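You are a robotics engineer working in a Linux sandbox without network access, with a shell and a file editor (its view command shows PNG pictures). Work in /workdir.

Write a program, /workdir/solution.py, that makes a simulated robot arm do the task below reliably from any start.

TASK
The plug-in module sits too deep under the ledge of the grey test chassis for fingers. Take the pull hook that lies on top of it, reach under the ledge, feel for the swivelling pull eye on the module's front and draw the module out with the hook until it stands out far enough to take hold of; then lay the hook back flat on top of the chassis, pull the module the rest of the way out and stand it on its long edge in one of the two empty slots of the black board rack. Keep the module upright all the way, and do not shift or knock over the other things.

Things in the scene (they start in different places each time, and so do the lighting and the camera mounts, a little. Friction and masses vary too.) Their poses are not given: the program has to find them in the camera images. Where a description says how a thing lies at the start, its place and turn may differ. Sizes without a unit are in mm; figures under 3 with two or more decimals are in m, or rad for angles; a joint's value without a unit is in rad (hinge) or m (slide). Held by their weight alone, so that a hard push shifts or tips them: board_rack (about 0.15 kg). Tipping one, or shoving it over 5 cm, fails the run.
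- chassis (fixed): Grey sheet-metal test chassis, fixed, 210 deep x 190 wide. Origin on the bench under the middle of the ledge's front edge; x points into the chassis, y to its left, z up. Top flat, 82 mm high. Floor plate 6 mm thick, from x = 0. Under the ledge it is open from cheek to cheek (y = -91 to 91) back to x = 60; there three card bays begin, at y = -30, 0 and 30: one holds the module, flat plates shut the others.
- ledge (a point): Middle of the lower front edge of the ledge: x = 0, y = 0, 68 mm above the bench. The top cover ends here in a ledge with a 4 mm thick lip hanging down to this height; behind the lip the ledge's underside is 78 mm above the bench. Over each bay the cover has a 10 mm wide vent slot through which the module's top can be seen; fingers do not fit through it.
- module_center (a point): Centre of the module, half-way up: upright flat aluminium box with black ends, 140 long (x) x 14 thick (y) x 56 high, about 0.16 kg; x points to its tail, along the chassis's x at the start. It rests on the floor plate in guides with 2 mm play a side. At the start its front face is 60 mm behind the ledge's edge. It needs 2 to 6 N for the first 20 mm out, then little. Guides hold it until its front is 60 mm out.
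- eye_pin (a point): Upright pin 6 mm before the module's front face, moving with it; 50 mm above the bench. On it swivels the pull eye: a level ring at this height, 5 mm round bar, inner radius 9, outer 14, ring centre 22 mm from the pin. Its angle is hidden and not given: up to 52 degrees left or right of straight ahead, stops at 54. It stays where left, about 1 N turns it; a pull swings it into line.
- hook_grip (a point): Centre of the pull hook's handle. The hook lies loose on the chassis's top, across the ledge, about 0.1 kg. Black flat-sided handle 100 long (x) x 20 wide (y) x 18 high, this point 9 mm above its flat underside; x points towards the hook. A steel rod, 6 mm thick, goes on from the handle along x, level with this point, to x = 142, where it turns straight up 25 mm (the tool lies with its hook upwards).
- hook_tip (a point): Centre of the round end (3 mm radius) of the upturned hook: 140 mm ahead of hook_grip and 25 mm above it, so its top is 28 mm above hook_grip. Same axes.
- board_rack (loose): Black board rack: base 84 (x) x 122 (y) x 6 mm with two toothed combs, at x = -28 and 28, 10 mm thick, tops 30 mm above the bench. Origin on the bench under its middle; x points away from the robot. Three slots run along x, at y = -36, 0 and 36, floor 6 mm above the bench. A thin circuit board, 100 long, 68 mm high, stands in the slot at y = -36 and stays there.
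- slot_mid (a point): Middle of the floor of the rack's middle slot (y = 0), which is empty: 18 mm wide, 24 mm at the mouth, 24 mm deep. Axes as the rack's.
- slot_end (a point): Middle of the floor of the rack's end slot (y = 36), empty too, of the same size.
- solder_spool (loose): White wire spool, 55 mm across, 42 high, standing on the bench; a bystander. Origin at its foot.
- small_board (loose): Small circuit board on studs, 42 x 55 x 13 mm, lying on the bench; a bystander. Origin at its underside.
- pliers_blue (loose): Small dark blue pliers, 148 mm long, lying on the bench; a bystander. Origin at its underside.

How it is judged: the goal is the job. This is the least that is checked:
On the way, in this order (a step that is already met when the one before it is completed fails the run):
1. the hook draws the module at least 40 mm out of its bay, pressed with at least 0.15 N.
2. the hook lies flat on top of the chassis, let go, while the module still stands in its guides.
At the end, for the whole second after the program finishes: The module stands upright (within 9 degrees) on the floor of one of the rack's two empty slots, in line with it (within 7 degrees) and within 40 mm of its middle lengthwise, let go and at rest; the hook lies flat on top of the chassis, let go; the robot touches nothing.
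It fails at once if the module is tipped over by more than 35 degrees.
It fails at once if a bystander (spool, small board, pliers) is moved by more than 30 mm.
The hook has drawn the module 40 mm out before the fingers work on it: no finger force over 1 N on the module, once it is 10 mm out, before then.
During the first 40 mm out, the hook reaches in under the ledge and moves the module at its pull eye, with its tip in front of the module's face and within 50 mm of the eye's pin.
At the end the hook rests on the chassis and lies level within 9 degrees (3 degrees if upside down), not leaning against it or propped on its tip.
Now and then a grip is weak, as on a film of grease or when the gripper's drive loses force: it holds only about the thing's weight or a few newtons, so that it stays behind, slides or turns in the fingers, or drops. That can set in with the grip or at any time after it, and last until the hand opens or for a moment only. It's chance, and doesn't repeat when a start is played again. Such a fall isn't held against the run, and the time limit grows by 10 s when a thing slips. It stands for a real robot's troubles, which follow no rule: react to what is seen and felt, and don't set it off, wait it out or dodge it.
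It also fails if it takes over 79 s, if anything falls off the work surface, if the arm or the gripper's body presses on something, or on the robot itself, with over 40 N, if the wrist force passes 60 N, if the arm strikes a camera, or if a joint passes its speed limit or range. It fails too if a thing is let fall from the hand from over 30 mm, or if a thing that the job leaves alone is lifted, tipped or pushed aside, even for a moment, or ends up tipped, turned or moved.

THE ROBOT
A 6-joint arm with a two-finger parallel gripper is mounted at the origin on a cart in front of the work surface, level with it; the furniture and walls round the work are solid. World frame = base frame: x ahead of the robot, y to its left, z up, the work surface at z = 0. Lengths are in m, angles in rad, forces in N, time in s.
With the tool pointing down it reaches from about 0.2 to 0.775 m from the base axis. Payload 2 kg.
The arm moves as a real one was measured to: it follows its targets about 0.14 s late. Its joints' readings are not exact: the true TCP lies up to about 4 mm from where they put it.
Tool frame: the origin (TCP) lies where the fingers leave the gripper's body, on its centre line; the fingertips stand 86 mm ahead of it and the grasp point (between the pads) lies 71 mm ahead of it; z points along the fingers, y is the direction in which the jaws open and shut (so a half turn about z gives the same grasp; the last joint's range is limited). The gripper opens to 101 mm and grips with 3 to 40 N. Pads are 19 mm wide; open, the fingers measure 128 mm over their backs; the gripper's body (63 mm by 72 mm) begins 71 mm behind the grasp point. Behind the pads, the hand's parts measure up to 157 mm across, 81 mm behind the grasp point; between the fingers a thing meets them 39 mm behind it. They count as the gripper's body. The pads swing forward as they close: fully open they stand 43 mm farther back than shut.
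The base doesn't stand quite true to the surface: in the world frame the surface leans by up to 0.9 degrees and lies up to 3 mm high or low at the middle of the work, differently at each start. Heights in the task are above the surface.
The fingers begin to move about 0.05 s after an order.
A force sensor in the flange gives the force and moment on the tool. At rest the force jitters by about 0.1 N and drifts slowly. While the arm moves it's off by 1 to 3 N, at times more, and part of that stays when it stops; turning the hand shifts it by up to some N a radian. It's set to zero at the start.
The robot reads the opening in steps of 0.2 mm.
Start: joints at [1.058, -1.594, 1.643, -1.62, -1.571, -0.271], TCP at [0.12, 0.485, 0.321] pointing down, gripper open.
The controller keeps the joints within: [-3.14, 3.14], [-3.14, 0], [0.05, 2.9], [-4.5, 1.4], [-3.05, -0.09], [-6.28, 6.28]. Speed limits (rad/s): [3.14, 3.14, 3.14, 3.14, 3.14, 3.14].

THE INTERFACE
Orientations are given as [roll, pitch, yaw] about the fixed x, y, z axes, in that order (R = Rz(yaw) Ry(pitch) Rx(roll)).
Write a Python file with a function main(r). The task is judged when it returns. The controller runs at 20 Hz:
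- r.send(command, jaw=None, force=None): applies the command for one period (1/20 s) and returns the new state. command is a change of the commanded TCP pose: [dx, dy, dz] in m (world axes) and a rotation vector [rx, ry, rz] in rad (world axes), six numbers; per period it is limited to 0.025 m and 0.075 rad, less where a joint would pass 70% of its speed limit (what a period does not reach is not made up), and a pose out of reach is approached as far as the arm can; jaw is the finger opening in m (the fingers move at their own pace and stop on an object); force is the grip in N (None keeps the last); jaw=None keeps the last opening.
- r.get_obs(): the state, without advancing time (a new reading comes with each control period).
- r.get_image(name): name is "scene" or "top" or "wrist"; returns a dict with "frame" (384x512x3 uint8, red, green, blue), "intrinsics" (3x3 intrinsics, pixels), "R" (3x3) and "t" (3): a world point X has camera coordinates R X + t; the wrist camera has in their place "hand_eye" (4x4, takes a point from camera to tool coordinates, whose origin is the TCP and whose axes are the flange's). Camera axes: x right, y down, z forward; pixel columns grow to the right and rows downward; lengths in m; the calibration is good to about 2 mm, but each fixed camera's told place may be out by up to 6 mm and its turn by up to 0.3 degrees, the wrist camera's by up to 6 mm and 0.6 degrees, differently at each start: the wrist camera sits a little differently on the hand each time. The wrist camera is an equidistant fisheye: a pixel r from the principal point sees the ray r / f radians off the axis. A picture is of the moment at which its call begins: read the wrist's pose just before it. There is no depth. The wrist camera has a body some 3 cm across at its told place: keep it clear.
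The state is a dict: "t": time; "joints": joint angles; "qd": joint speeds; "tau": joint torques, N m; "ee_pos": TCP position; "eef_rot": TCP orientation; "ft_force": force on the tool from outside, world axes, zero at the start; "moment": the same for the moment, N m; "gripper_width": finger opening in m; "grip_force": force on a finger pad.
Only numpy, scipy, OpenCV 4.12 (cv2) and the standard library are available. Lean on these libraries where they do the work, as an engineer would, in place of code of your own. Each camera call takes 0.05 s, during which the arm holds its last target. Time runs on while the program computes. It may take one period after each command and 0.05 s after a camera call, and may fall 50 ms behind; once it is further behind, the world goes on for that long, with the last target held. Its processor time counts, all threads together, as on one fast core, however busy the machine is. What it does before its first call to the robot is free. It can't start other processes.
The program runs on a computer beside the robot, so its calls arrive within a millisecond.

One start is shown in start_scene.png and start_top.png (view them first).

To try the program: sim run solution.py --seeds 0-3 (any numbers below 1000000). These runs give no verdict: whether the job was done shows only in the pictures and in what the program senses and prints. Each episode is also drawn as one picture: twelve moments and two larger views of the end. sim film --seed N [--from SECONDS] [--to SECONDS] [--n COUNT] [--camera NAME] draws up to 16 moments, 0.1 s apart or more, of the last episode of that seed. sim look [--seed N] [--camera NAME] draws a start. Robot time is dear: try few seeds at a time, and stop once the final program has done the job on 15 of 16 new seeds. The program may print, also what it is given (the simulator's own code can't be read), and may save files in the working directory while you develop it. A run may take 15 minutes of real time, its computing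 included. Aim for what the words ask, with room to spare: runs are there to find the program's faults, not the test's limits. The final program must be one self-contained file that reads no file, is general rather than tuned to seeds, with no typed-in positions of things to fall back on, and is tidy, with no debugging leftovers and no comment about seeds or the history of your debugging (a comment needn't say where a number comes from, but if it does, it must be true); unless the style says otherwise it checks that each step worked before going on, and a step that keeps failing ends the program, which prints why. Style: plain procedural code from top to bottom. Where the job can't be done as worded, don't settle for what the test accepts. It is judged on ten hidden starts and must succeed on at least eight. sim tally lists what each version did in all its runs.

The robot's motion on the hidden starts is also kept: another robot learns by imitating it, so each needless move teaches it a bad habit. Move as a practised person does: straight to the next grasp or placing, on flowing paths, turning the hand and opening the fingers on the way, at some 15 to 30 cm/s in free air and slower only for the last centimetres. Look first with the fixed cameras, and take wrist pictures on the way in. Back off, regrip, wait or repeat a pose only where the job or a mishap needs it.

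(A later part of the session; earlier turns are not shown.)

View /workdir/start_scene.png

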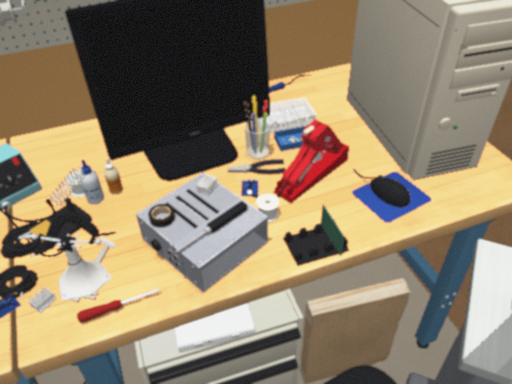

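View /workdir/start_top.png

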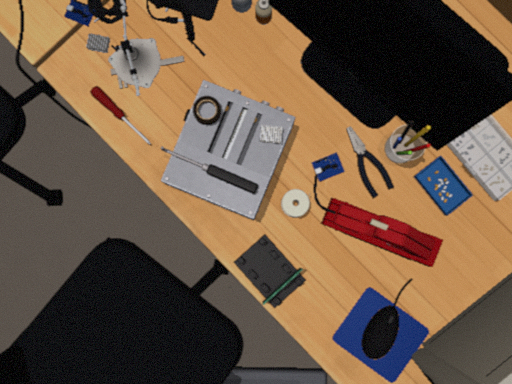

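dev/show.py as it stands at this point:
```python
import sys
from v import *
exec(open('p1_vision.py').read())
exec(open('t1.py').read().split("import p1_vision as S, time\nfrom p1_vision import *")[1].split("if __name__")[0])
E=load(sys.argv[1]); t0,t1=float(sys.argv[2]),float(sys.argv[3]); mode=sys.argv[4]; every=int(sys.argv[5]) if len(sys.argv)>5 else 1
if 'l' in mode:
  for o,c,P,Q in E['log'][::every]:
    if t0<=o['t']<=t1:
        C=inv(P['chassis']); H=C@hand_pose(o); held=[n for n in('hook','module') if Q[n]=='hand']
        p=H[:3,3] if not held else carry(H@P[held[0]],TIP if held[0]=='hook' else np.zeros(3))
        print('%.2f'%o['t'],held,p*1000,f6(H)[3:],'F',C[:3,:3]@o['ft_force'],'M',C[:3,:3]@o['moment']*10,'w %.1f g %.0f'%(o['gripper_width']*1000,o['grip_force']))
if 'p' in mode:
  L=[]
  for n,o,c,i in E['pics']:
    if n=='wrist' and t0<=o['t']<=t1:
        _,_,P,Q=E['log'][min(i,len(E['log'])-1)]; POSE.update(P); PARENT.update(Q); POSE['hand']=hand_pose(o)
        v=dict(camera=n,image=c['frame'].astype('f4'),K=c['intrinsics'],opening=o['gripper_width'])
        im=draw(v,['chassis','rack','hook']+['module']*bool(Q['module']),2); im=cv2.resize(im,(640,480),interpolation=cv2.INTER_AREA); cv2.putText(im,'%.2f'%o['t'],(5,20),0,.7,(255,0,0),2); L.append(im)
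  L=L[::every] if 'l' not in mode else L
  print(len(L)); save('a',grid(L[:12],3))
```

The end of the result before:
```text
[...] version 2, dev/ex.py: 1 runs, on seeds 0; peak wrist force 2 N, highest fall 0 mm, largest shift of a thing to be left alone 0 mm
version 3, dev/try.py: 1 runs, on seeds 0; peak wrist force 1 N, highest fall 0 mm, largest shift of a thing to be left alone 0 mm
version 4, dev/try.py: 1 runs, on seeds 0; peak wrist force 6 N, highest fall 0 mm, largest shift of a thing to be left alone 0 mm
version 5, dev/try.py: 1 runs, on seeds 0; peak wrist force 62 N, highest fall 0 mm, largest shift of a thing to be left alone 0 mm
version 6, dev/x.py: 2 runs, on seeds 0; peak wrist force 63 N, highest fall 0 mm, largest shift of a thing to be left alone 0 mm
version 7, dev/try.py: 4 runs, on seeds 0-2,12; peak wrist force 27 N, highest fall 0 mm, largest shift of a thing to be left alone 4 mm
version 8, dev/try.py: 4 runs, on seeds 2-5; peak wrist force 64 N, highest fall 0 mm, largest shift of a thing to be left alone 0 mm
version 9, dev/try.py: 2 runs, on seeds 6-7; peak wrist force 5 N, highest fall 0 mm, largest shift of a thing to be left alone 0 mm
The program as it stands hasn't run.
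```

```bash
cd /workdir/dev && sed -n 305,372p p2_task.py; cat t1.py | head -60
```

```bash
cd /workdir/dev && python3 show.py crash5 3.0 14 l 1 | cut -c1-200
```

```text
    if slide is None or first is None or abs(slide - first) > 1.5 * MM:
        print("DBG hook slipped", r.get_obs()["t"], slide, state)
        state["slide"] = slide or 0.0
        return "slipped"
    return None


def reach_for_hook(r):
    """Come down over the handle, refining the estimate. Returns what the vent slots showed on the way."""
    vents = []

    def look():
        offset = (inv(world("hook")) @ hand_pose(r.get_obs()))[:3, 3]
        distance = np.hypot(*offset[:2])
        if distance < 0.16 and offset[2] > 20 * MM:
            view = observe(r, ["chassis", "hook", "hand"] if distance < 0.06 else ["chassis", "hook"])
            vents.append(bay_brightness(view))

    here = inv(world("hook")) @ COMMANDED
    offset = (inv(HOOK_HOLD) @ here)[:3, 3]
    legs = [(HOOK_HOLD, SLOW)]
    if abs(offset[1]) > 6 * MM or abs(offset[2]) > 20 * MM:
        legs = [(raised(HOOK_HOLD, 85 * MM), FAST), (raised(HOOK_HOLD, 15 * MM), BRISK)] + legs
        if offset[2] < 40 * MM:
            legs.insert(0, (raised(here, 60 * MM - offset[2]), BRISK))
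    if move(r, "hook", legs, jaw=42 * MM, look=look,
            feel=lambda leg: leg == len(legs) - 1 and fresh_wrench()[2] > 8 and "touch"):
        send(r, raised(hand_pose(r.get_obs()), 4 * MM))
    return vents


def way_out():
    """Legs that take the hook from wherever it is to above the ledge's height, without catching the eye."""
    tip, pose = tip_now(), commanded("hook")
    if tip[2] > TOP + 20 * MM and tip[0] > -12 * MM:
        return [(raised(pose, max(Z_CLEAR - tip[2], 0)), BRISK)]
    legs = []
    if tip[2] < TOP:
        back = frame(*-max(30 * MM, (tip[0] + 18 * MM) / pose[0, 0]) * pose[:2, 0])
        pose = raised(pose, Z_UNDER - tip[2])
        legs = [(pose, 0.07), (back @ pose, 0.1)]
        pose = back @ pose
    return legs + [(raised(pose, Z_CLEAR - carry(pose, TIP)[2]), FAST)]


def feel_for_eye(r, plan, state):
    """Sweep the tip sideways at the eye's height until it touches, then raise it through the ring."""
    side, pin = plan["side"], np.array([state["front"] - 6 * MM, plan["bay"]])
    legs = [(tip_at(plan, pin + (-13 * MM, side * y), Z_FEEL), speed) for y, speed in ((-6 * MM, 0.04), (9 * MM, 0.02))]
    reason = move(r, "chassis", legs, "hook", firm=(0, 1),
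                  feel=lambda leg: tip_force(fresh_wrench(), (0, -side)) > 0.5 and "touch")
    if reason != "touch":
        return reason or "missed"
    tip = tip_now()[:2]
    rings = pin - 22 * MM * heading(np.arange(-54, 55) * DEG).T
    rings = rings[side * (rings[:, 1] - tip[1]) >= min(6 * MM, np.max(side * (rings[:, 1] - tip[1])))]
    ring = rings[np.argmin(abs(np.linalg.norm(rings - tip, axis=1) - 16 * MM))]
    ring = tip + 16 * MM * (ring - tip) / np.linalg.norm(ring - tip)
    print("DBG touch", r.get_obs()["t"], tip - pin, ring - pin)
    legs = [(tip_at(plan, tip, Z_UNDER), 0.06), (tip_at(plan, ring, Z_UNDER), 0.06), (tip_at(plan, ring, Z_HOOKED), 0.035)]
    return move(r, "chassis", legs, "hook", look=lambda: watch_hook(r, state), firm=(0, 1, 2),
                feel=lambda leg: leg == 2 and fresh_wrench()[2] < -3 and "missed")


def pull(r, plan, state):
    """Draw the module out. Its connector must be felt to hold back at first, or the hook is not in the eye."""
    start, idle, first = state["front"], np.median(WRENCHES[-6:], axis=0), len(WRENCHES)
    fronts = np.linspace(max(start - 24 * MM, plan["drawn"]), plan["drawn"], 5)
from v import *
import p1_vision as S, time
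from p1_vision import *
np.set_printoptions(precision=2,suppress=True,linewidth=170)
class R:
    def __init__(s,o,c): s.o,s.c=o,c
    def get_obs(s): return s.o
    def get_image(s,n): return s.c
def reset():
    for n in NAMES: POSE[n]=np.eye(4); PARENT[n]=None
    COV[:]=np.eye(len(COV))
def draw(view,names,k=3):
    im=cv2.resize(view['image'].astype('u1'),None,fx=k,fy=k,interpolation=cv2.INTER_CUBIC)
    for n in names:
        P=carry(world(n),outline(view,n)[0]); px=project(view,P); s=in_sight(view,P,px)|(n=='hand')
        for p,ss in zip(px,s): cv2.circle(im,tuple(np.round((p+.5)*k-.5).astype(int).tolist()),1,(255,0,0) if ss else (0,0,255),-1)
    return im
def f6(T): v=six(T); return np.r_[v[:3]*1000,v[3:]/DEG]
if __name__=='__main__':
    L=[]
    for i,d in enumerate(D):
        reset(); t=time.time(); v=snap(R(d['obs'],d['top']),'top'); find_chassis_and_rack(v); s=find_hook(v); t=time.time()-t
        sh=[edge_offsets(v,n,COV)[2] for n in('chassis','rack','hook')]
        print(i,f6(POSE['chassis']),f6(POSE['rack'])[[0,1,5]],f6(POSE['hook'])[[0,1,5]],np.array(sh),bay_brightness(v),round(t,2))
        L.append(draw(v,['chassis','rack','hook'],2)[140:650,270:700])
    save('a',grid(L[20:40],5))
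```

```text
3.02 [] [ 32.76 -19.37 169.56] [ 0.01  0.02 81.1 ] F [1.57 0.2  1.59] M [ 0.   -0.65  0.09] w 42.0 g 0
3.07 [] [ 40.08 -21.26 165.52] [-0.03 -0.   80.95] F [1.62 0.08 0.74] M [ 0.1  -2.01 -0.13] w 42.0 g 0
3.12 [] [ 45.52 -22.73 159.29] [-0.04 -0.01 80.83] F [ 1.93 -0.96  0.91] M [-0.51 -2.12  0.21] w 42.0 g 0
3.17 [] [ 48.67 -23.63 151.79] [-0.01  0.   80.75] F [ 1.7  -0.6   0.84] M [-0.37 -1.12  0.18] w 42.0 g 0
3.27 [] [ 53.91 -21.74 139.58] [ 0.03  0.1  80.64] F [0.22 0.28 0.58] M [-0.02 -0.27  0.03] w 42.0 g 0
3.32 [] [ 54.41 -21.95 134.04] [-0.02  0.07 80.66] F [ 1.03 -0.47  2.53] M [ 0.17 -0.73  0.07] w 42.0 g 0
3.37 [] [ 54.38 -22.32 126.73] [-0.06  0.04 80.7 ] F [1.24 1.01 1.52] M [ 0.15 -0.74 -0.05] w 42.0 g 0
3.42 [] [ 53.95 -22.83 118.15] [-0.03  0.03 80.75] F [-0.08 -0.02 -0.23] M [ 0.38 -0.64 -0.11] w 42.0 g 0
3.47 [] [ 53.33 -23.33 110.25] [ 0.01  0.04 80.78] F [ 0.4  -0.65 -1.44] M [-0.26 -1.    0.37] w 42.0 g 0
3.52 [] [ 52.87 -23.71 104.33] [ 0.04  0.05 80.82] F [ 1.01  0.49 -0.6 ] M [ 0.06 -0.39  0.08] w 42.0 g 0
3.57 [] [ 52.64 -23.94 100.23] [ 0.04  0.04 80.84] F [1.51 0.36 0.14] M [ 0.11 -0.41  0.12] w 42.0 g 0
3.62 [] [ 52.52 -24.08  97.22] [ 0.03  0.03 80.86] F [ 0.67 -0.12 -0.01] M [-0.21 -0.57  0.16] w 42.0 g 0
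3.67 [] [ 52.45 -24.19  94.72] [ 0.01  0.02 80.87] F [ 1.45  0.47 -0.13] M [-0.1  -0.86  0.17] w 42.0 g 0
3.72 [] [ 52.39 -24.25  92.47] [ 0.01  0.01 80.88] F [1.4 0.5 0.3] M [ 0.02 -0.48  0.12] w 42.0 g 0
3.77 [] [ 52.37 -24.31  90.39] [ 0.    0.01 80.88] F [ 1.34 -0.64  0.33] M [-0.38 -0.41  0.38] w 42.0 g 0
3.82 [] [ 52.35 -24.31  88.59] [-0.    0.01 80.89] F [ 1.44 -0.14 -0.3 ] M [-0.21 -0.79  0.28] w 42.0 g 0
3.87 [] [ 52.25 -24.36  87.13] [ 0.01  0.01 80.89] F [ 1.28 -0.14  0.09] M [-0.39 -0.2   0.14] w 42.0 g 0
3.92 [] [ 52.23 -24.39  86.3 ] [ 0.01  0.01 80.89] F [ 1.29 -0.08 -0.  ] M [-0.21 -0.68  0.23] w 42.0 g 0
3.97 [] [ 52.24 -24.39  85.85] [ 0.01  0.01 80.89] F [0.86 0.03 0.73] M [-0.14 -0.31  0.11] w 36.9 g 0
4.02 [] [ 52.24 -24.39  85.64] [ 0.    0.01 80.89] F [1.32 0.1  0.57] M [-0.17 -0.39  0.23] w 30.6 g 0
4.07 [] [ 52.25 -24.38  85.56] [ 0.    0.   80.89] F [ 1.13 -0.01  0.85] M [-0.11 -0.44  0.24] w 24.3 g 0
4.12 [] [ 52.3  -24.38  85.62] [-0.01  0.   80.89] F [-1.69 -1.17  8.03] M [-2.94  8.14  0.08] w 18.9 g 26
4.17 [] [ 52.45 -24.34  85.88] [-0.04 -0.01 80.9 ] F [ 0.64 -0.41  4.04] M [-0.99  1.35  0.3 ] w 18.3 g 37
4.22 [] [ 52.44 -24.33  85.87] [-0.04 -0.01 80.89] F [ 0.71 -0.54  4.04] M [-0.89  1.7   0.22] w 18.3 g 37
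4.27 ['hook'] [ 70.6   89.15 115.99] [-0.04 -0.01 80.9 ] F [ 0.77 -0.43  3.65] M [-0.81  1.41  0.25] w 18.3 g 37
4.32 ['hook'] [ 70.6   89.14 116.02] [-0.04 -0.01 80.89] F [ 1.44 -0.23  1.65] M [ 0.14 -1.36  0.33] w 18.3 g 36
4.37 ['hook'] [ 70.46  89.08 116.15] [-0.01  0.   80.89] F [ 1.49  0.   -1.14] M [ 0.12 -0.57  0.22] w 18.3 g 36
4.42 ['hook'] [ 70.3   89.06 116.95] [ 0.03  0.02 80.89] F [ 1.77  0.4  -1.02] M [ 0.16 -0.62  0.32] w 18.3 g 36
4.52 ['hook'] [ 70.59  89.07 120.35] [-0.05  0.05 80.88] F [ 1.35  0.37 -1.17] M [ 0.54 -1.28  0.19] w 18.3 g 36
4.57 ['hook'] [ 70.53  88.94 122.24] [-0.04  0.05 80.76] F [ 1.78  0.43 -1.65] M [ 0.48 -1.46  0.23] w 18.3 g 36
4.62 ['hook'] [ 70.45  88.51 124.66] [-0.03  0.05 80.28] F [ 2.45  1.25 -1.55] M [ 0.87 -2.28  0.18] w 18.3 g 36
4.67 ['hook'] [ 70.21  87.57 127.09] [-0.03  0.04 79.23] F [ 2.83  1.05 -1.49] M [ 0.75 -2.37  0.22] w 18.3 g 36
4.72 ['hook'] [ 69.82  86.08 129.11] [-0.05  0.03 77.64] F [ 2.15  0.97 -1.16] M [ 0.85 -2.43  0.12] w 18.3 g 36
4.77 ['hook'] [ 69.14  84.02 130.37] [-0.05  0.03 75.6 ] F [ 1.48  0.17 -1.32] M [ 0.46 -2.14  0.31] w 18.3 g 36
4.87 ['hook'] [ 67.6   79.07 131.38] [-0.04  0.03 71.36] F [ 0.95  0.77 -1.61] M [ 0.71 -1.5   0.06] w 18.3 g 36
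4.92 ['hook'] [ 66.97  76.46 131.58] [-0.05  0.03 69.25] F [ 2.38  1.12 -2.11] M [ 0.79 -2.74 -0.13] w 18.3 g 36
4.97 ['hook'] [ 65.94  72.79 131.6 ] [-0.05  0.04 66.46] F [ 1.92  1.57 -1.93] M [ 1.09 -2.61 -0.15] w 18.3 g 36
5.02 ['hook'] [ 64.48  68.25 131.63] [-0.05  0.05 63.24] F [ 2.58  1.71 -2.32] M [ 0.82 -2.   -0.16] w 18.3 g 36
5.07 ['hook'] [ 62.76  63.35 131.7 ] [-0.06  0.06 59.99] F [ 2.34  1.4  -1.3 ] M [ 0.34 -1.5   0.02] w 18.3 g 36
5.12 ['hook'] [ 60.98  58.37 131.76] [-0.07  0.07 56.89] F [ 3.09  1.56 -0.75] M [ 0.48 -1.54 -0.2 ] w 18.3 g 36
5.22 ['hook'] [ 57.63  49.4  131.72] [-0.1   0.09 51.69] F [ 3.83  0.39 -0.66] M [ 0.71 -1.88 -0.28] w 18.3 g 36
5.27 ['hook'] [ 56.24  45.2  131.77] [-0.12  0.08 49.4 ] F [ 4.48  0.91 -1.36] M [ 0.95 -4.02 -0.4 ] w 18.3 g 36
5.32 ['hook'] [ 54.15  39.69 131.73] [-0.12  0.08 46.51] F [ 4.59  0.79 -1.02] M [ 0.42 -3.45 -0.32] w 18.3 g 36
5.37 ['hook'] [ 51.36  33.2  131.71] [-0.11  0.08 43.25] F [ 3.75  0.83 -1.64] M [ 0.47 -2.58 -0.5 ] w 18.3 g 36
5.42 ['hook'] [ 48.23  26.46 131.74] [-0.11  0.08 39.98] F [ 4.9   0.83 -1.76] M [ 0.37 -2.7  -0.7 ] w 18.3 g 36
5.47 ['hook'] [ 45.01  19.79 131.78] [-0.11  0.08 36.86] F [ 4.17  0.8  -2.21] M [ 0.03 -2.61 -0.45] w 18.3 g 36
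5.57 ['hook'] [ 38.91   8.2  132.06] [-0.11  0.07 31.65] F [ 5.25 -0.05 -1.83] M [ 0.23 -2.89 -0.68] w 18.3 g 36
5.62 ['hook'] [ 36.28   2.97 132.06] [-0.11  0.06 29.36] F [ 6.06  0.14 -1.99] M [ 0.25 -4.7  -0.72] w 18.3 g 36
5.67 ['hook'] [ 32.63  -3.79 131.99] [-0.1   0.06 26.48] F [ 5.68 -0.4  -1.84] M [ 0.38 -4.27 -0.97] w 18.3 g 36
5.72 ['hook'] [ 28.03 -11.59 131.95] [-0.1   0.05 23.21] F [ 4.75  1.02 -0.52] M [ 0.13 -3.19 -0.98] w 18.3 g 36
5.77 ['hook'] [ 22.97 -19.52 131.94] [-0.09  0.05 19.94] F [ 4.73  0.12 -0.7 ] M [-0.2  -3.04 -1.09] w 18.3 g 36
5.87 ['hook'] [ 13.78 -32.87 131.84] [-0.15 -0.01 14.54] F [ 5.21 -0.67 -0.59] M [ 0.08 -3.25 -1.33] w 18.3 g 36
5.92 ['hook'] [  9.86 -38.7  131.86] [-0.13 -0.03 12.22] F [ 5.67 -0.76 -0.19] M [-0.14 -4.69 -1.45] w 18.3 g 36
5.97 ['hook'] [  4.83 -45.7  131.57] [-0.11 -0.03  9.46] F [ 5.31 -1.35 -0.26] M [-0.12 -4.16 -1.69] w 18.3 g 36
6.02 ['hook'] [ -0.7  -52.86 130.42] [-0.08 -0.04  6.67] F [ 5.26 -0.77 -1.08] M [-0.57 -2.69 -1.67] w 18.3 g 36
6.07 ['hook'] [ -5.62 -58.86 128.12] [-0.05 -0.04  4.32] F [ 5.82 -1.95  0.02] M [-0.99 -2.62 -1.6 ] w 18.3 g 36
6.12 ['hook'] [ -9.32 -63.26 124.57] [-0.03 -0.05  2.59] F [ 5.45 -0.72 -1.4 ] M [-0.94 -2.73 -1.85] w 18.3 g 36
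6.22 ['hook'] [-13.42 -68.   115.32] [-0.06 -0.05  0.79] F [ 5.19 -1.67 -0.79] M [-1.22 -2.86 -1.75] w 18.3 g 36
6.27 ['hook'] [-13.99 -68.87 110.57] [-0.04 -0.07  0.42] F [ 5.19 -0.45 -0.85] M [-0.81 -3.6  -1.61] w 18.3 g 36
6.32 ['hook'] [-14.23 -69.32 103.78] [-0.03 -0.09  0.22] F [ 4.63 -0.94 -0.39] M [-0.52 -3.4  -1.59] w 18.3 g 36
6.37 ['hook'] [-14.44 -69.61  95.4 ] [-0.02 -0.07  0.12] F [ 6.15 -0.95 -1.34] M [-0.81 -3.9  -1.75] w 18.3 g 36
6.42 ['hook'] [-14.68 -69.81  86.67] [-0.02 -0.03  0.06] F [ 5.82 -0.6  -1.26] M [-0.37 -3.24 -1.64] w 18.3 g 36
6.47 ['hook'] [-14.79 -69.9   78.44] [-0.02 -0.01  0.03] F [ 6.38 -1.84 -1.78] M [-0.82 -3.67 -1.58] w 18.3 g 36
6.57 ['hook'] [-14.87 -70.12  64.74] [-0.03  0.04  0.  ] F [ 5.57 -1.54 -1.82] M [-0.82 -2.68 -1.59] w 18.3 g 36
6.62 ['hook'] [-13.88 -70.07  60.43] [-0.02  0.02  0.  ] F [ 5.23 -0.86 -1.95] M [-0.84 -2.53 -1.65] w 18.3 g 36
6.67 ['hook'] [-11.57 -70.01  56.71] [-0.02  0.03  0.01] F [ 5.96 -0.64 -1.03] M [-0.57 -2.43 -1.85] w 18.3 g 36
6.72 ['hook'] [ -7.56 -70.01  54.31] [-0.02  0.04  0.01] F [ 4.87 -1.75 -0.96] M [-0.92 -3.02 -1.57] w 18.3 g 36
6.77 ['hook'] [ -2.6  -70.01  53.11] [-0.01  0.03  0.  ] F [ 4.82 -1.99 -1.36] M [-0.65 -3.47 -1.57] w 18.3 g 36
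6.87 ['hook'] [  6.42 -70.05  52.16] [-0.01 -0.   -0.01] F [ 5.79 -0.81 -3.68] M [-0.96 -6.41 -1.27] w 18.0 g 39
6.92 ['hook'] [ 10.17 -70.01  51.92] [-0.01  0.01 -0.  ] F [ 5.02 -1.18 -1.92] M [-0.74 -2.66 -1.68] w 18.0 g 44
6.97 ['hook'] [ 15.07 -69.99  51.88] [-0.01  0.01  0.  ] F [ 5.04 -0.84 -1.92] M [-0.43 -2.87 -1.63] w 18.0 g 44
7.02 ['hook'] [ 20.8  -69.96  51.92] [-0.01  0.01  0.  ] F [ 6.06 -1.44 -1.87] M [-1.23 -3.63 -1.36] w 18.0 g 44
7.07 ['hook'] [ 26.59 -69.98  51.95] [-0. -0. -0.] F [ 5.5  -1.57 -1.25] M [-0.96 -4.05 -1.45] w 18.0 g 44
7.17 ['hook'] [ 35.96 -70.19  51.85] [-0.03 -0.08 -0.02] F [ 5.15 -1.47 -0.92] M [-1.09 -4.68 -1.37] w 18.0 g 44
7.22 ['hook'] [ 38.69 -70.17  51.77] [-0.03 -0.06 -0.02] F [ 5.8  -1.75 -1.15] M [-1.03 -4.24 -1.43] w 18.0 g 44
7.27 ['hook'] [ 40.68 -70.16  51.82] [-0.02 -0.05 -0.01] F [ 6.5  -2.06 -1.09] M [-1.29 -4.44 -1.41] w 18.0 g 44
7.32 ['hook'] [ 41.81 -70.09  51.79] [-0.02 -0.04 -0.01] F [ 5.33 -1.6  -1.15] M [-1.39 -4.   -1.26] w 18.0 g 44
7.37 ['hook'] [ 42.34 -69.73  51.77] [-0.02 -0.03 -0.01] F [ 5.69 -1.61 -1.49] M [-1.5  -3.8  -1.41] w 18.0 g 44
7.42 ['hook'] [ 42.62 -68.98  51.79] [-0.02 -0.03 -0.01] F [ 5.24 -1.88 -1.34] M [-1.56 -3.71 -1.43] w 18.0 g 44
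7.47 ['hook'] [ 42.67 -67.69  51.78] [-0.02 -0.02 -0.01] F [ 5.78 -1.66 -1.21] M [-1.11 -3.67 -1.51] w 18.0 g 44
7.52 ['hook'] [ 42.67 -66.06  51.81] [-0.01 -0.02 -0.01] F [ 5.63 -1.11 -1.32] M [-0.88 -3.85 -1.65] w 18.0 g 44
7.57 ['hook'] [ 42.6  -64.27  51.83] [-0.01 -0.02 -0.01] F [ 5.93 -1.93 -1.33] M [-1.3  -4.09 -1.65] w 18.0 g 44
7.62 ['hook'] [ 42.49 -62.35  51.8 ] [-0.01 -0.02 -0.01] F [ 5.86 -2.48 -1.7 ] M [-1.4  -3.91 -1.59] w 18.0 g 44
7.67 ['hook'] [ 42.39 -60.4   51.82] [-0.01 -0.02 -0.01] F [ 5.3  -1.81 -1.48] M [-1.32 -3.91 -1.4 ] w 18.0 g 44
7.72 ['hook'] [ 42.27 -58.4   51.82] [-0.01 -0.02 -0.  ] F [ 5.56 -1.96 -1.34] M [-1.37 -3.75 -1.28] w 18.0 g 44
7.77 ['hook'] [ 42.15 -56.42  51.84] [-0.01 -0.01 -0.  ] F [ 6.19 -1.25 -1.05] M [-0.9  -3.77 -1.65] w 18.0 g 44
7.82 ['hook'] [ 42.05 -54.45  51.83] [-0.01 -0.01 -0.  ] F [ 5.55 -1.68 -2.19] M [-1.36 -3.84 -1.53] w 18.0 g 44
7.87 ['hook'] [ 41.92 -52.45  51.83] [-0.01 -0.01 -0.  ] F [ 6.02 -2.05 -1.65] M [-1.31 -3.85 -1.53] w 18.0 g 44
7.92 ['hook'] [ 41.8  -50.47  51.83] [-0.01 -0.01 -0.  ] F [ 6.16 -1.82 -1.15] M [-1.14 -3.54 -1.4 ] w 18.0 g 44
7.97 ['hook'] [ 41.68 -48.47  51.83] [-0.01 -0.01 -0.  ] F [ 6.37 -0.83 -1.36] M [-0.79 -3.98 -1.74] w 18.0 g 44
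8.02 ['hook'] [ 41.58 -46.48  51.86] [-0.01 -0.01 -0.  ] F [ 6.28 -0.82 -1.25] M [-0.92 -4.03 -1.67] w 18.0 g 44
8.07 ['hook'] [ 41.44 -44.47  51.83] [-0.01 -0.   -0.  ] F [ 6.31 -1.53 -0.89] M [-0.96 -3.78 -1.53] w 18.0 g 44
8.12 ['hook'] [ 41.34 -42.51  51.85] [-0.01 -0.   -0.  ] F [ 6.03 -2.42 -1.32] M [-2.5  -4.63 -1.92] w 18.0 g 44
8.17 ['hook'] [ 41.26 -40.59  51.88] [-0.01 -0.01 -0.01] F [ 5.9  -2.39 -0.7 ] M [-2.64 -4.59 -2.  ] w 18.0 g 44
8.22 ['hook'] [ 41.15 -38.74  51.86] [-0.01 -0.01 -0.01] F [ 6.13 -2.4  -1.85] M [-2.47 -4.94 -2.27] w 18.0 g 44
8.27 ['hook'] [ 41.14 -37.39  51.84] [-0.01 -0.02 -0.01] F [ 6.41 -2.34 -1.21] M [-4.32 -5.94 -2.94] w 18.0 g 44
8.32 ['hook'] [ 41.15 -36.66  51.45] [-0.02 -0.03 -0.01] F [ 6.97 -2.5  -0.35] M [-4.25 -6.57 -2.96] w 18.0 g 44
8.37 ['hook'] [ 41.21 -36.22  50.36] [-0.01 -0.04 -0.01] F [ 7.44 -2.63 -0.1 ] M [-4.33 -7.26 -3.14] w 18.0 g 44
8.47 ['hook'] [ 41.14 -35.91  46.45] [-0.02 -0.02 -0.02] F [ 6.87 -1.86 -0.44] M [-3.91 -6.62 -3.06] w 18.0 g 44
8.52 ['hook'] [ 41.13 -35.74  44.63] [-0.02 -0.03 -0.02] F [ 6.99 -2.63 -0.22] M [-4.52 -7.37 -3.27] w 18.0 g 44
8.57 ['hook'] [ 40.76 -35.09  42.62] [-0.02 -0.02 -0.03] F [ 7.49 -2.38 -1.12] M [-5.23 -7.31 -3.14] w 18.0 g 44
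8.62 ['hook'] [ 39.86 -33.56  41.04] [-0.03 -0.   -0.04] F [ 6.56 -2.5  -1.45] M [-5.4  -6.16 -3.  ] w 18.0 g 44
8.67 ['hook'] [ 38.59 -31.3   40.06] [-0.03  0.02 -0.03] F [ 7.38 -2.55 -2.02] M [-4.9  -5.11 -3.12] w 18.0 g 44
8.72 ['hook'] [ 37.27 -28.83  39.57] [-0.03  0.03 -0.03] F [ 7.53 -2.85 -2.59] M [-4.88 -4.21 -3.26] w 18.0 g 44
8.82 ['hook'] [ 35.06 -24.3   39.43] [-0.01  0.02 -0.  ] F [ 5.5  -1.35 -0.9 ] M [-0.5  -3.45 -1.5 ] w 18.0 g 44
8.87 ['hook'] [ 34.44 -23.07  39.95] [-0.01  0.02  0.  ] F [ 6.45 -1.63 -1.65] M [-1.   -4.09 -1.66] w 18.0 g 44
8.92 ['hook'] [ 34.04 -22.29  41.14] [-0.01  0.02  0.  ] F [ 5.96 -1.47 -1.9 ] M [-1.01 -3.85 -1.66] w 18.0 g 44
8.97 ['hook'] [ 33.82 -21.85  42.87] [-0.01  0.02  0.  ] F [ 6.03 -1.55 -1.53] M [-1.06 -3.95 -1.67] w 18.0 g 44
9.02 ['hook'] [ 33.77 -21.64  44.81] [-0.01  0.01  0.  ] F [ 5.19 -1.3  -1.46] M [-0.99 -3.64 -1.4 ] w 18.0 g 44
9.07 ['hook'] [ 33.73 -21.52  46.71] [-0.  0.  0.] F [ 6.06 -1.14 -1.29] M [-0.5  -4.2  -1.78] w 18.0 g 44
9.17 ['hook'] [ 33.85 -21.41  49.97] [-0.02 -0.04 -0.  ] F [ 5.88 -0.87 -0.44] M [-0.74 -3.95 -1.81] w 18.0 g 44
9.22 ['hook'] [ 33.8  -21.45  51.25] [-0.02 -0.03 -0.  ] F [ 5.91 -1.16 -1.78] M [-0.66 -4.06 -1.75] w 18.0 g 44
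9.27 ['hook'] [ 33.75 -21.48  52.91] [-0.02 -0.02 -0.  ] F [ 5.97 -0.96 -0.81] M [-0.64 -3.89 -1.7 ] w 18.0 g 44
9.32 ['hook'] [ 33.76 -21.48  54.72] [-0.01 -0.02 -0.  ] F [ 5.86 -1.55 -0.7 ] M [-1.24 -3.85 -1.52] w 18.0 g 44
9.37 ['hook'] [ 33.79 -21.43  56.18] [-0.01 -0.02 -0.  ] F [ 5.92 -1.31 -0.8 ] M [-1.23 -4.05 -1.53] w 18.0 g 44
9.42 ['hook'] [ 33.78 -21.43  57.05] [-0.   -0.02 -0.  ] F [ 5.98 -0.98 -1.2 ] M [-0.99 -4.12 -1.65] w 18.0 g 44
9.47 ['hook'] [ 33.69 -21.44  57.49] [-0.   -0.02 -0.  ] F [ 5.98 -1.06 -1.64] M [-0.96 -4.19 -1.7 ] w 18.0 g 44
9.52 ['hook'] [ 33.33 -21.56  57.69] [-0.   -0.02 -0.  ] F [ 6.28 -1.59 -1.4 ] M [-0.94 -4.61 -1.7 ] w 18.0 g 44
9.57 ['hook'] [ 32.27 -21.81  57.71] [-0.01 -0.   -0.  ] F [ 6.28 -1.4  -1.44] M [-1.07 -4.47 -1.71] w 18.0 g 44
9.67 ['hook'] [ 29.3  -22.52  57.97] [-0.  0. -0.] F [ 6.59 -1.06 -1.08] M [-0.64 -4.31 -1.85] w 18.0 g 44
9.72 ['hook'] [ 27.74 -22.97  58.  ] [-0.   -0.   -0.01] F [ 8.01  0.15 -1.4 ] M [ 1.26 -8.16 -1.09] w 18.0 g 44
9.77 ['hook'] [ 25.66 -23.55  58.16] [ 0.   -0.03 -0.  ] F [ 9.07 -1.45 -0.25] M [  0.12 -10.97  -1.54] w 18.0 g 44
9.82 ['hook'] [ 23.04 -24.32  58.19] [ 0.   -0.04 -0.01] F [ 7.49 -0.7  -1.18] M [ 0.4  -9.78 -1.37] w 18.0 g 44
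9.87 ['hook'] [ 20.27 -25.04  58.16] [ 0.   -0.03 -0.  ] F [ 7.62 -0.81 -0.61] M [ 0.28 -9.54 -1.25] w 18.0 g 44
9.97 ['hook'] [ 15.76 -26.29  58.23] [-0.01 -0.06 -0.  ] F [ 7.97 -0.87 -1.47] M [ 0.43 -9.74 -1.25] w 18.0 g 44
10.02 ['hook'] [ 13.9  -26.8   58.25] [-0.   -0.06 -0.  ] F [ 8.99 -0.93 -0.7 ] M [  0.6  -11.38  -1.41] w 18.0 g 44
10.07 ['hook'] [ 11.53 -27.46  58.24] [-0.   -0.06 -0.  ] F [ 8.62 -0.68 -0.41] M [  0.78 -11.05  -1.21] w 18.0 g 44
10.12 ['hook'] [  8.7  -28.19  58.19] [ 0.   -0.06 -0.  ] F [ 8.28 -0.03 -1.04] M [ 1.18 -8.94 -1.35] w 18.0 g 44
10.17 ['hook'] [  5.46 -28.9   58.05] [-0.   -0.03 -0.  ] F [ 6.95 -0.97 -1.01] M [-0.35 -6.33 -1.67] w 18.0 g 44
10.22 ['hook'] [  1.84 -29.44  57.92] [-0.01 -0.01 -0.01] F [ 7.74 -1.01 -1.92] M [-0.55 -5.95 -1.84] w 18.0 g 44
10.32 ['hook'] [ -5.69 -29.84  57.88] [-0.01 -0.01  0.  ] F [ 6.8  -1.03 -1.35] M [-0.69 -6.07 -1.74] w 18.0 g 44
10.37 ['hook'] [ -9.16 -29.94  57.95] [-0.01 -0.02 -0.  ] F [ 7.28 -1.31 -0.92] M [-0.27 -7.19 -1.67] w 18.0 g 44
10.42 ['hook'] [-13.88 -30.02  57.95] [-0.01 -0.02 -0.01] F [ 6.97 -0.39 -1.19] M [-0.31 -6.47 -1.58] w 18.0 g 44
10.47 ['hook'] [-19.51 -30.01  57.93] [-0.01 -0.01 -0.01] F [ 7.13 -0.09 -1.4 ] M [-0.13 -6.03 -1.94] w 18.0 g 44
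10.52 ['hook'] [-25.25 -29.99  57.9 ] [-0.01 -0.01 -0.  ] F [ 5.18 -1.01 -1.3 ] M [-0.33 -5.09 -1.53] w 18.0 g 44
10.57 ['hook'] [-30.67 -29.99  57.94] [-0.01 -0.01 -0.  ] F [ 6.34 -1.49 -0.87] M [-0.94 -5.31 -1.83] w 18.0 g 44
10.67 ['hook'] [-39.89 -29.96  57.93] [-0.01  0.    0.01] F [ 6.65 -0.63 -1.29] M [-0.64 -5.28 -1.9 ] w 18.0 g 44
10.72 ['hook'] [-43.67 -29.98  57.99] [-0.   -0.01 -0.  ] F [ 8.   -1.5  -1.38] M [-1.29 -6.9  -1.85] w 18.0 g 44
10.77 ['hook'] [-48.55 -30.02  57.98] [-0.01 -0.01 -0.01] F [ 7.35 -0.76 -1.14] M [-0.92 -5.83 -1.67] w 18.0 g 44
10.82 ['hook'] [-54.27 -30.03  57.93] [-0.01 -0.01 -0.01] F [ 7.06 -0.41 -1.37] M [-0.43 -5.59 -1.98] w 18.0 g 44
10.87 ['hook'] [-60.03 -30.01  57.94] [-0.01 -0.   -0.01] F [ 6.84 -1.69 -1.61] M [-1.19 -5.3  -1.93] w 18.0 g 44
10.97 ['hook'] [-69.47 -29.96  57.93] [-0.01  0.    0.01] F [ 6.15 -0.89 -0.94] M [-0.84 -4.21 -1.7 ] w 18.0 g 44
11.02 ['hook'] [-72.54 -29.97  57.96] [-0.01 -0.01  0.01] F [ 6.   -1.59 -0.72] M [-0.99 -4.49 -1.65] w 18.0 g 44
11.07 ['hook'] [-74.97 -29.98  57.96] [-0.   -0.01  0.01] F [ 6.51 -0.75 -1.14] M [-0.81 -4.33 -1.97] w 18.0 g 44
11.12 ['hook'] [-76.38 -29.95  57.99] [-0.   -0.01  0.01] F [ 6.57 -1.18 -1.19] M [-1.   -4.41 -1.79] w 18.0 g 44
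11.17 ['hook'] [-76.97 -29.98  57.85] [-0.   -0.01  0.01] F [ 6.25 -1.04 -1.33] M [-0.96 -4.55 -1.81] w 18.0 g 44
11.22 ['hook'] [-76.84 -30.01  57.59] [-0.   -0.01  0.01] F [ 6.59 -1.4  -1.31] M [-0.93 -4.64 -1.93] w 18.0 g 44
11.32 ['hook'] [-75.63 -30.02  56.55] [-0.   -0.01 -0.  ] F [ 6.4  -0.85 -1.19] M [-0.76 -4.25 -1.84] w 18.0 g 44
11.37 ['hook'] [-74.99 -30.    55.55] [ 0.   -0.02 -0.  ] F [ 5.97 -1.01 -1.14] M [-0.88 -4.08 -1.71] w 18.0 g 44
11.42 ['hook'] [-74.47 -29.95  53.35] [ 0.01 -0.03 -0.  ] F [ 5.9  -0.41 -0.21] M [-0.36 -4.08 -1.82] w 18.0 g 44
11.47 ['hook'] [-74.24 -29.98  50.06] [ 0.   -0.02 -0.  ] F [ 5.6  -1.26  0.03] M [-0.78 -3.92 -1.58] w 18.0 g 44
11.52 ['hook'] [-74.44 -29.97  46.5 ] [-0.   -0.01 -0.  ] F [ 6.63 -0.99 -1.48] M [-0.74 -4.88 -1.87] w 18.0 g 44
11.57 ['hook'] [-75.43 -30.05  43.58] [-0.01 -0.   -0.  ] F [ 7.3  -0.96 -1.55] M [-0.7  -6.56 -1.69] w 18.0 g 44
11.67 ['hook'] [-80.1  -30.1   40.39] [-0.02  0.02 -0.01] F [ 6.92 -1.19 -0.66] M [-0.99 -5.48 -1.63] w 18.0 g 44
11.72 ['hook'] [-83.02 -30.11  39.91] [-0.01  0.01 -0.01] F [ 7.02 -2.   -0.81] M [-0.91 -6.56 -1.58] w 18.0 g 44
11.77 ['hook'] [-87.41 -30.12  39.93] [-0.02  0.02 -0.01] F [ 6.01 -1.92 -2.17] M [-1.18 -5.22 -1.55] w 18.0 g 44
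11.82 ['hook'] [-92.41 -30.17  41.13] [-0.03  0.05 -0.01] F [ 5.38 -1.71 -1.76] M [-0.86 -3.62 -1.69] w 18.0 g 44
11.87 ['hook'] [-96.65 -30.13  44.33] [-0.03  0.06 -0.  ] F [ 6.59 -2.17 -1.92] M [-1.23 -4.91 -1.61] w 18.0 g 44
11.97 ['hook'] [-101.48  -29.93   54.69] [-0.01  0.01  0.01] F [ 5.55 -1.03 -0.89] M [-0.05 -3.91 -1.73] w 18.0 g 44
12.02 ['hook'] [-102.87  -30.09   60.81] [-0.03  0.06  0.  ] F [ 5.9  -1.75 -3.5 ] M [-1.27 -3.71 -1.63] w 18.0 g 44
12.07 ['hook'] [-103.53  -30.07   70.42] [-0.05  0.1   0.03] F [ 5.32 -0.92 -3.9 ] M [-1.19 -2.93 -1.64] w 18.0 g 44
12.12 ['hook'] [-103.23  -29.77   82.44] [-0.04  0.08  0.13] F [ 7.08 -0.79 -6.11] M [-1.36  2.67 -2.04] w 18.0 g 43
12.17 ['hook'] [-102.52  -29.05   94.06] [-0.04  0.1   0.44] F [ 4.47 -1.27 -5.61] M [-1.65  5.85 -1.93] w 18.0 g 43
12.22 ['hook'] [-100.78  -27.79  104.32] [-0.03  0.09  1.03] F [ 4.86 -0.89 -4.66] M [-1.51  7.7  -2.31] w 18.0 g 43
12.32 ['hook'] [-95.17 -24.16 118.65] [-0.03  0.06  2.76] F [ 1.85 -0.79 -5.37] M [-1.33 10.44 -1.48] w 18.0 g 42
12.37 ['hook'] [-91.71 -21.65 122.62] [-0.04  0.11  3.99] F [ 2.04 -1.   -5.93] M [-0.23 13.91 -1.05] w 18.0 g 42
12.42 ['hook'] [-85.59 -17.38 126.07] [-0.05  0.12  6.02] F [ 0.95 -0.49 -3.73] M [ 0.24 17.27 -0.96] w 18.0 g 42
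12.47 ['hook'] [-77.4  -11.78 128.48] [-0.06  0.13  8.71] F [ 0.89  0.71 -5.17] M [-0.   16.87 -0.83] w 18.0 g 42
12.52 ['hook'] [-68.65  -5.76 129.75] [-0.07  0.16 11.64] F [-0.22 -0.9  -5.02] M [ 0.45 18.94  0.  ] w 18.0 g 42
12.57 ['hook'] [-60.02   0.14 130.41] [-0.09  0.16 14.57] F [ 0.91 -0.09 -6.02] M [ 0.46 17.02  0.08] w 18.0 g 42
12.67 ['hook'] [-45.95  10.12 130.58] [-0.11  0.16 19.63] F [ 1.31 -1.4  -6.1 ] M [-1.03 15.76  0.28] w 18.0 g 42
12.72 ['hook'] [-41.06  14.37 130.05] [-0.09  0.31 21.9 ] F [-25.04  -7.4    6.76] M [-27.43  98.71   1.57] w 18.0 g 44
12.77 ['hook'] [-36.93  18.84 128.08] [-0.09  0.84 24.8 ] F [-64.49 -28.04  25.98] M [-92.87 222.72   1.67] w 18.0 g 46
```

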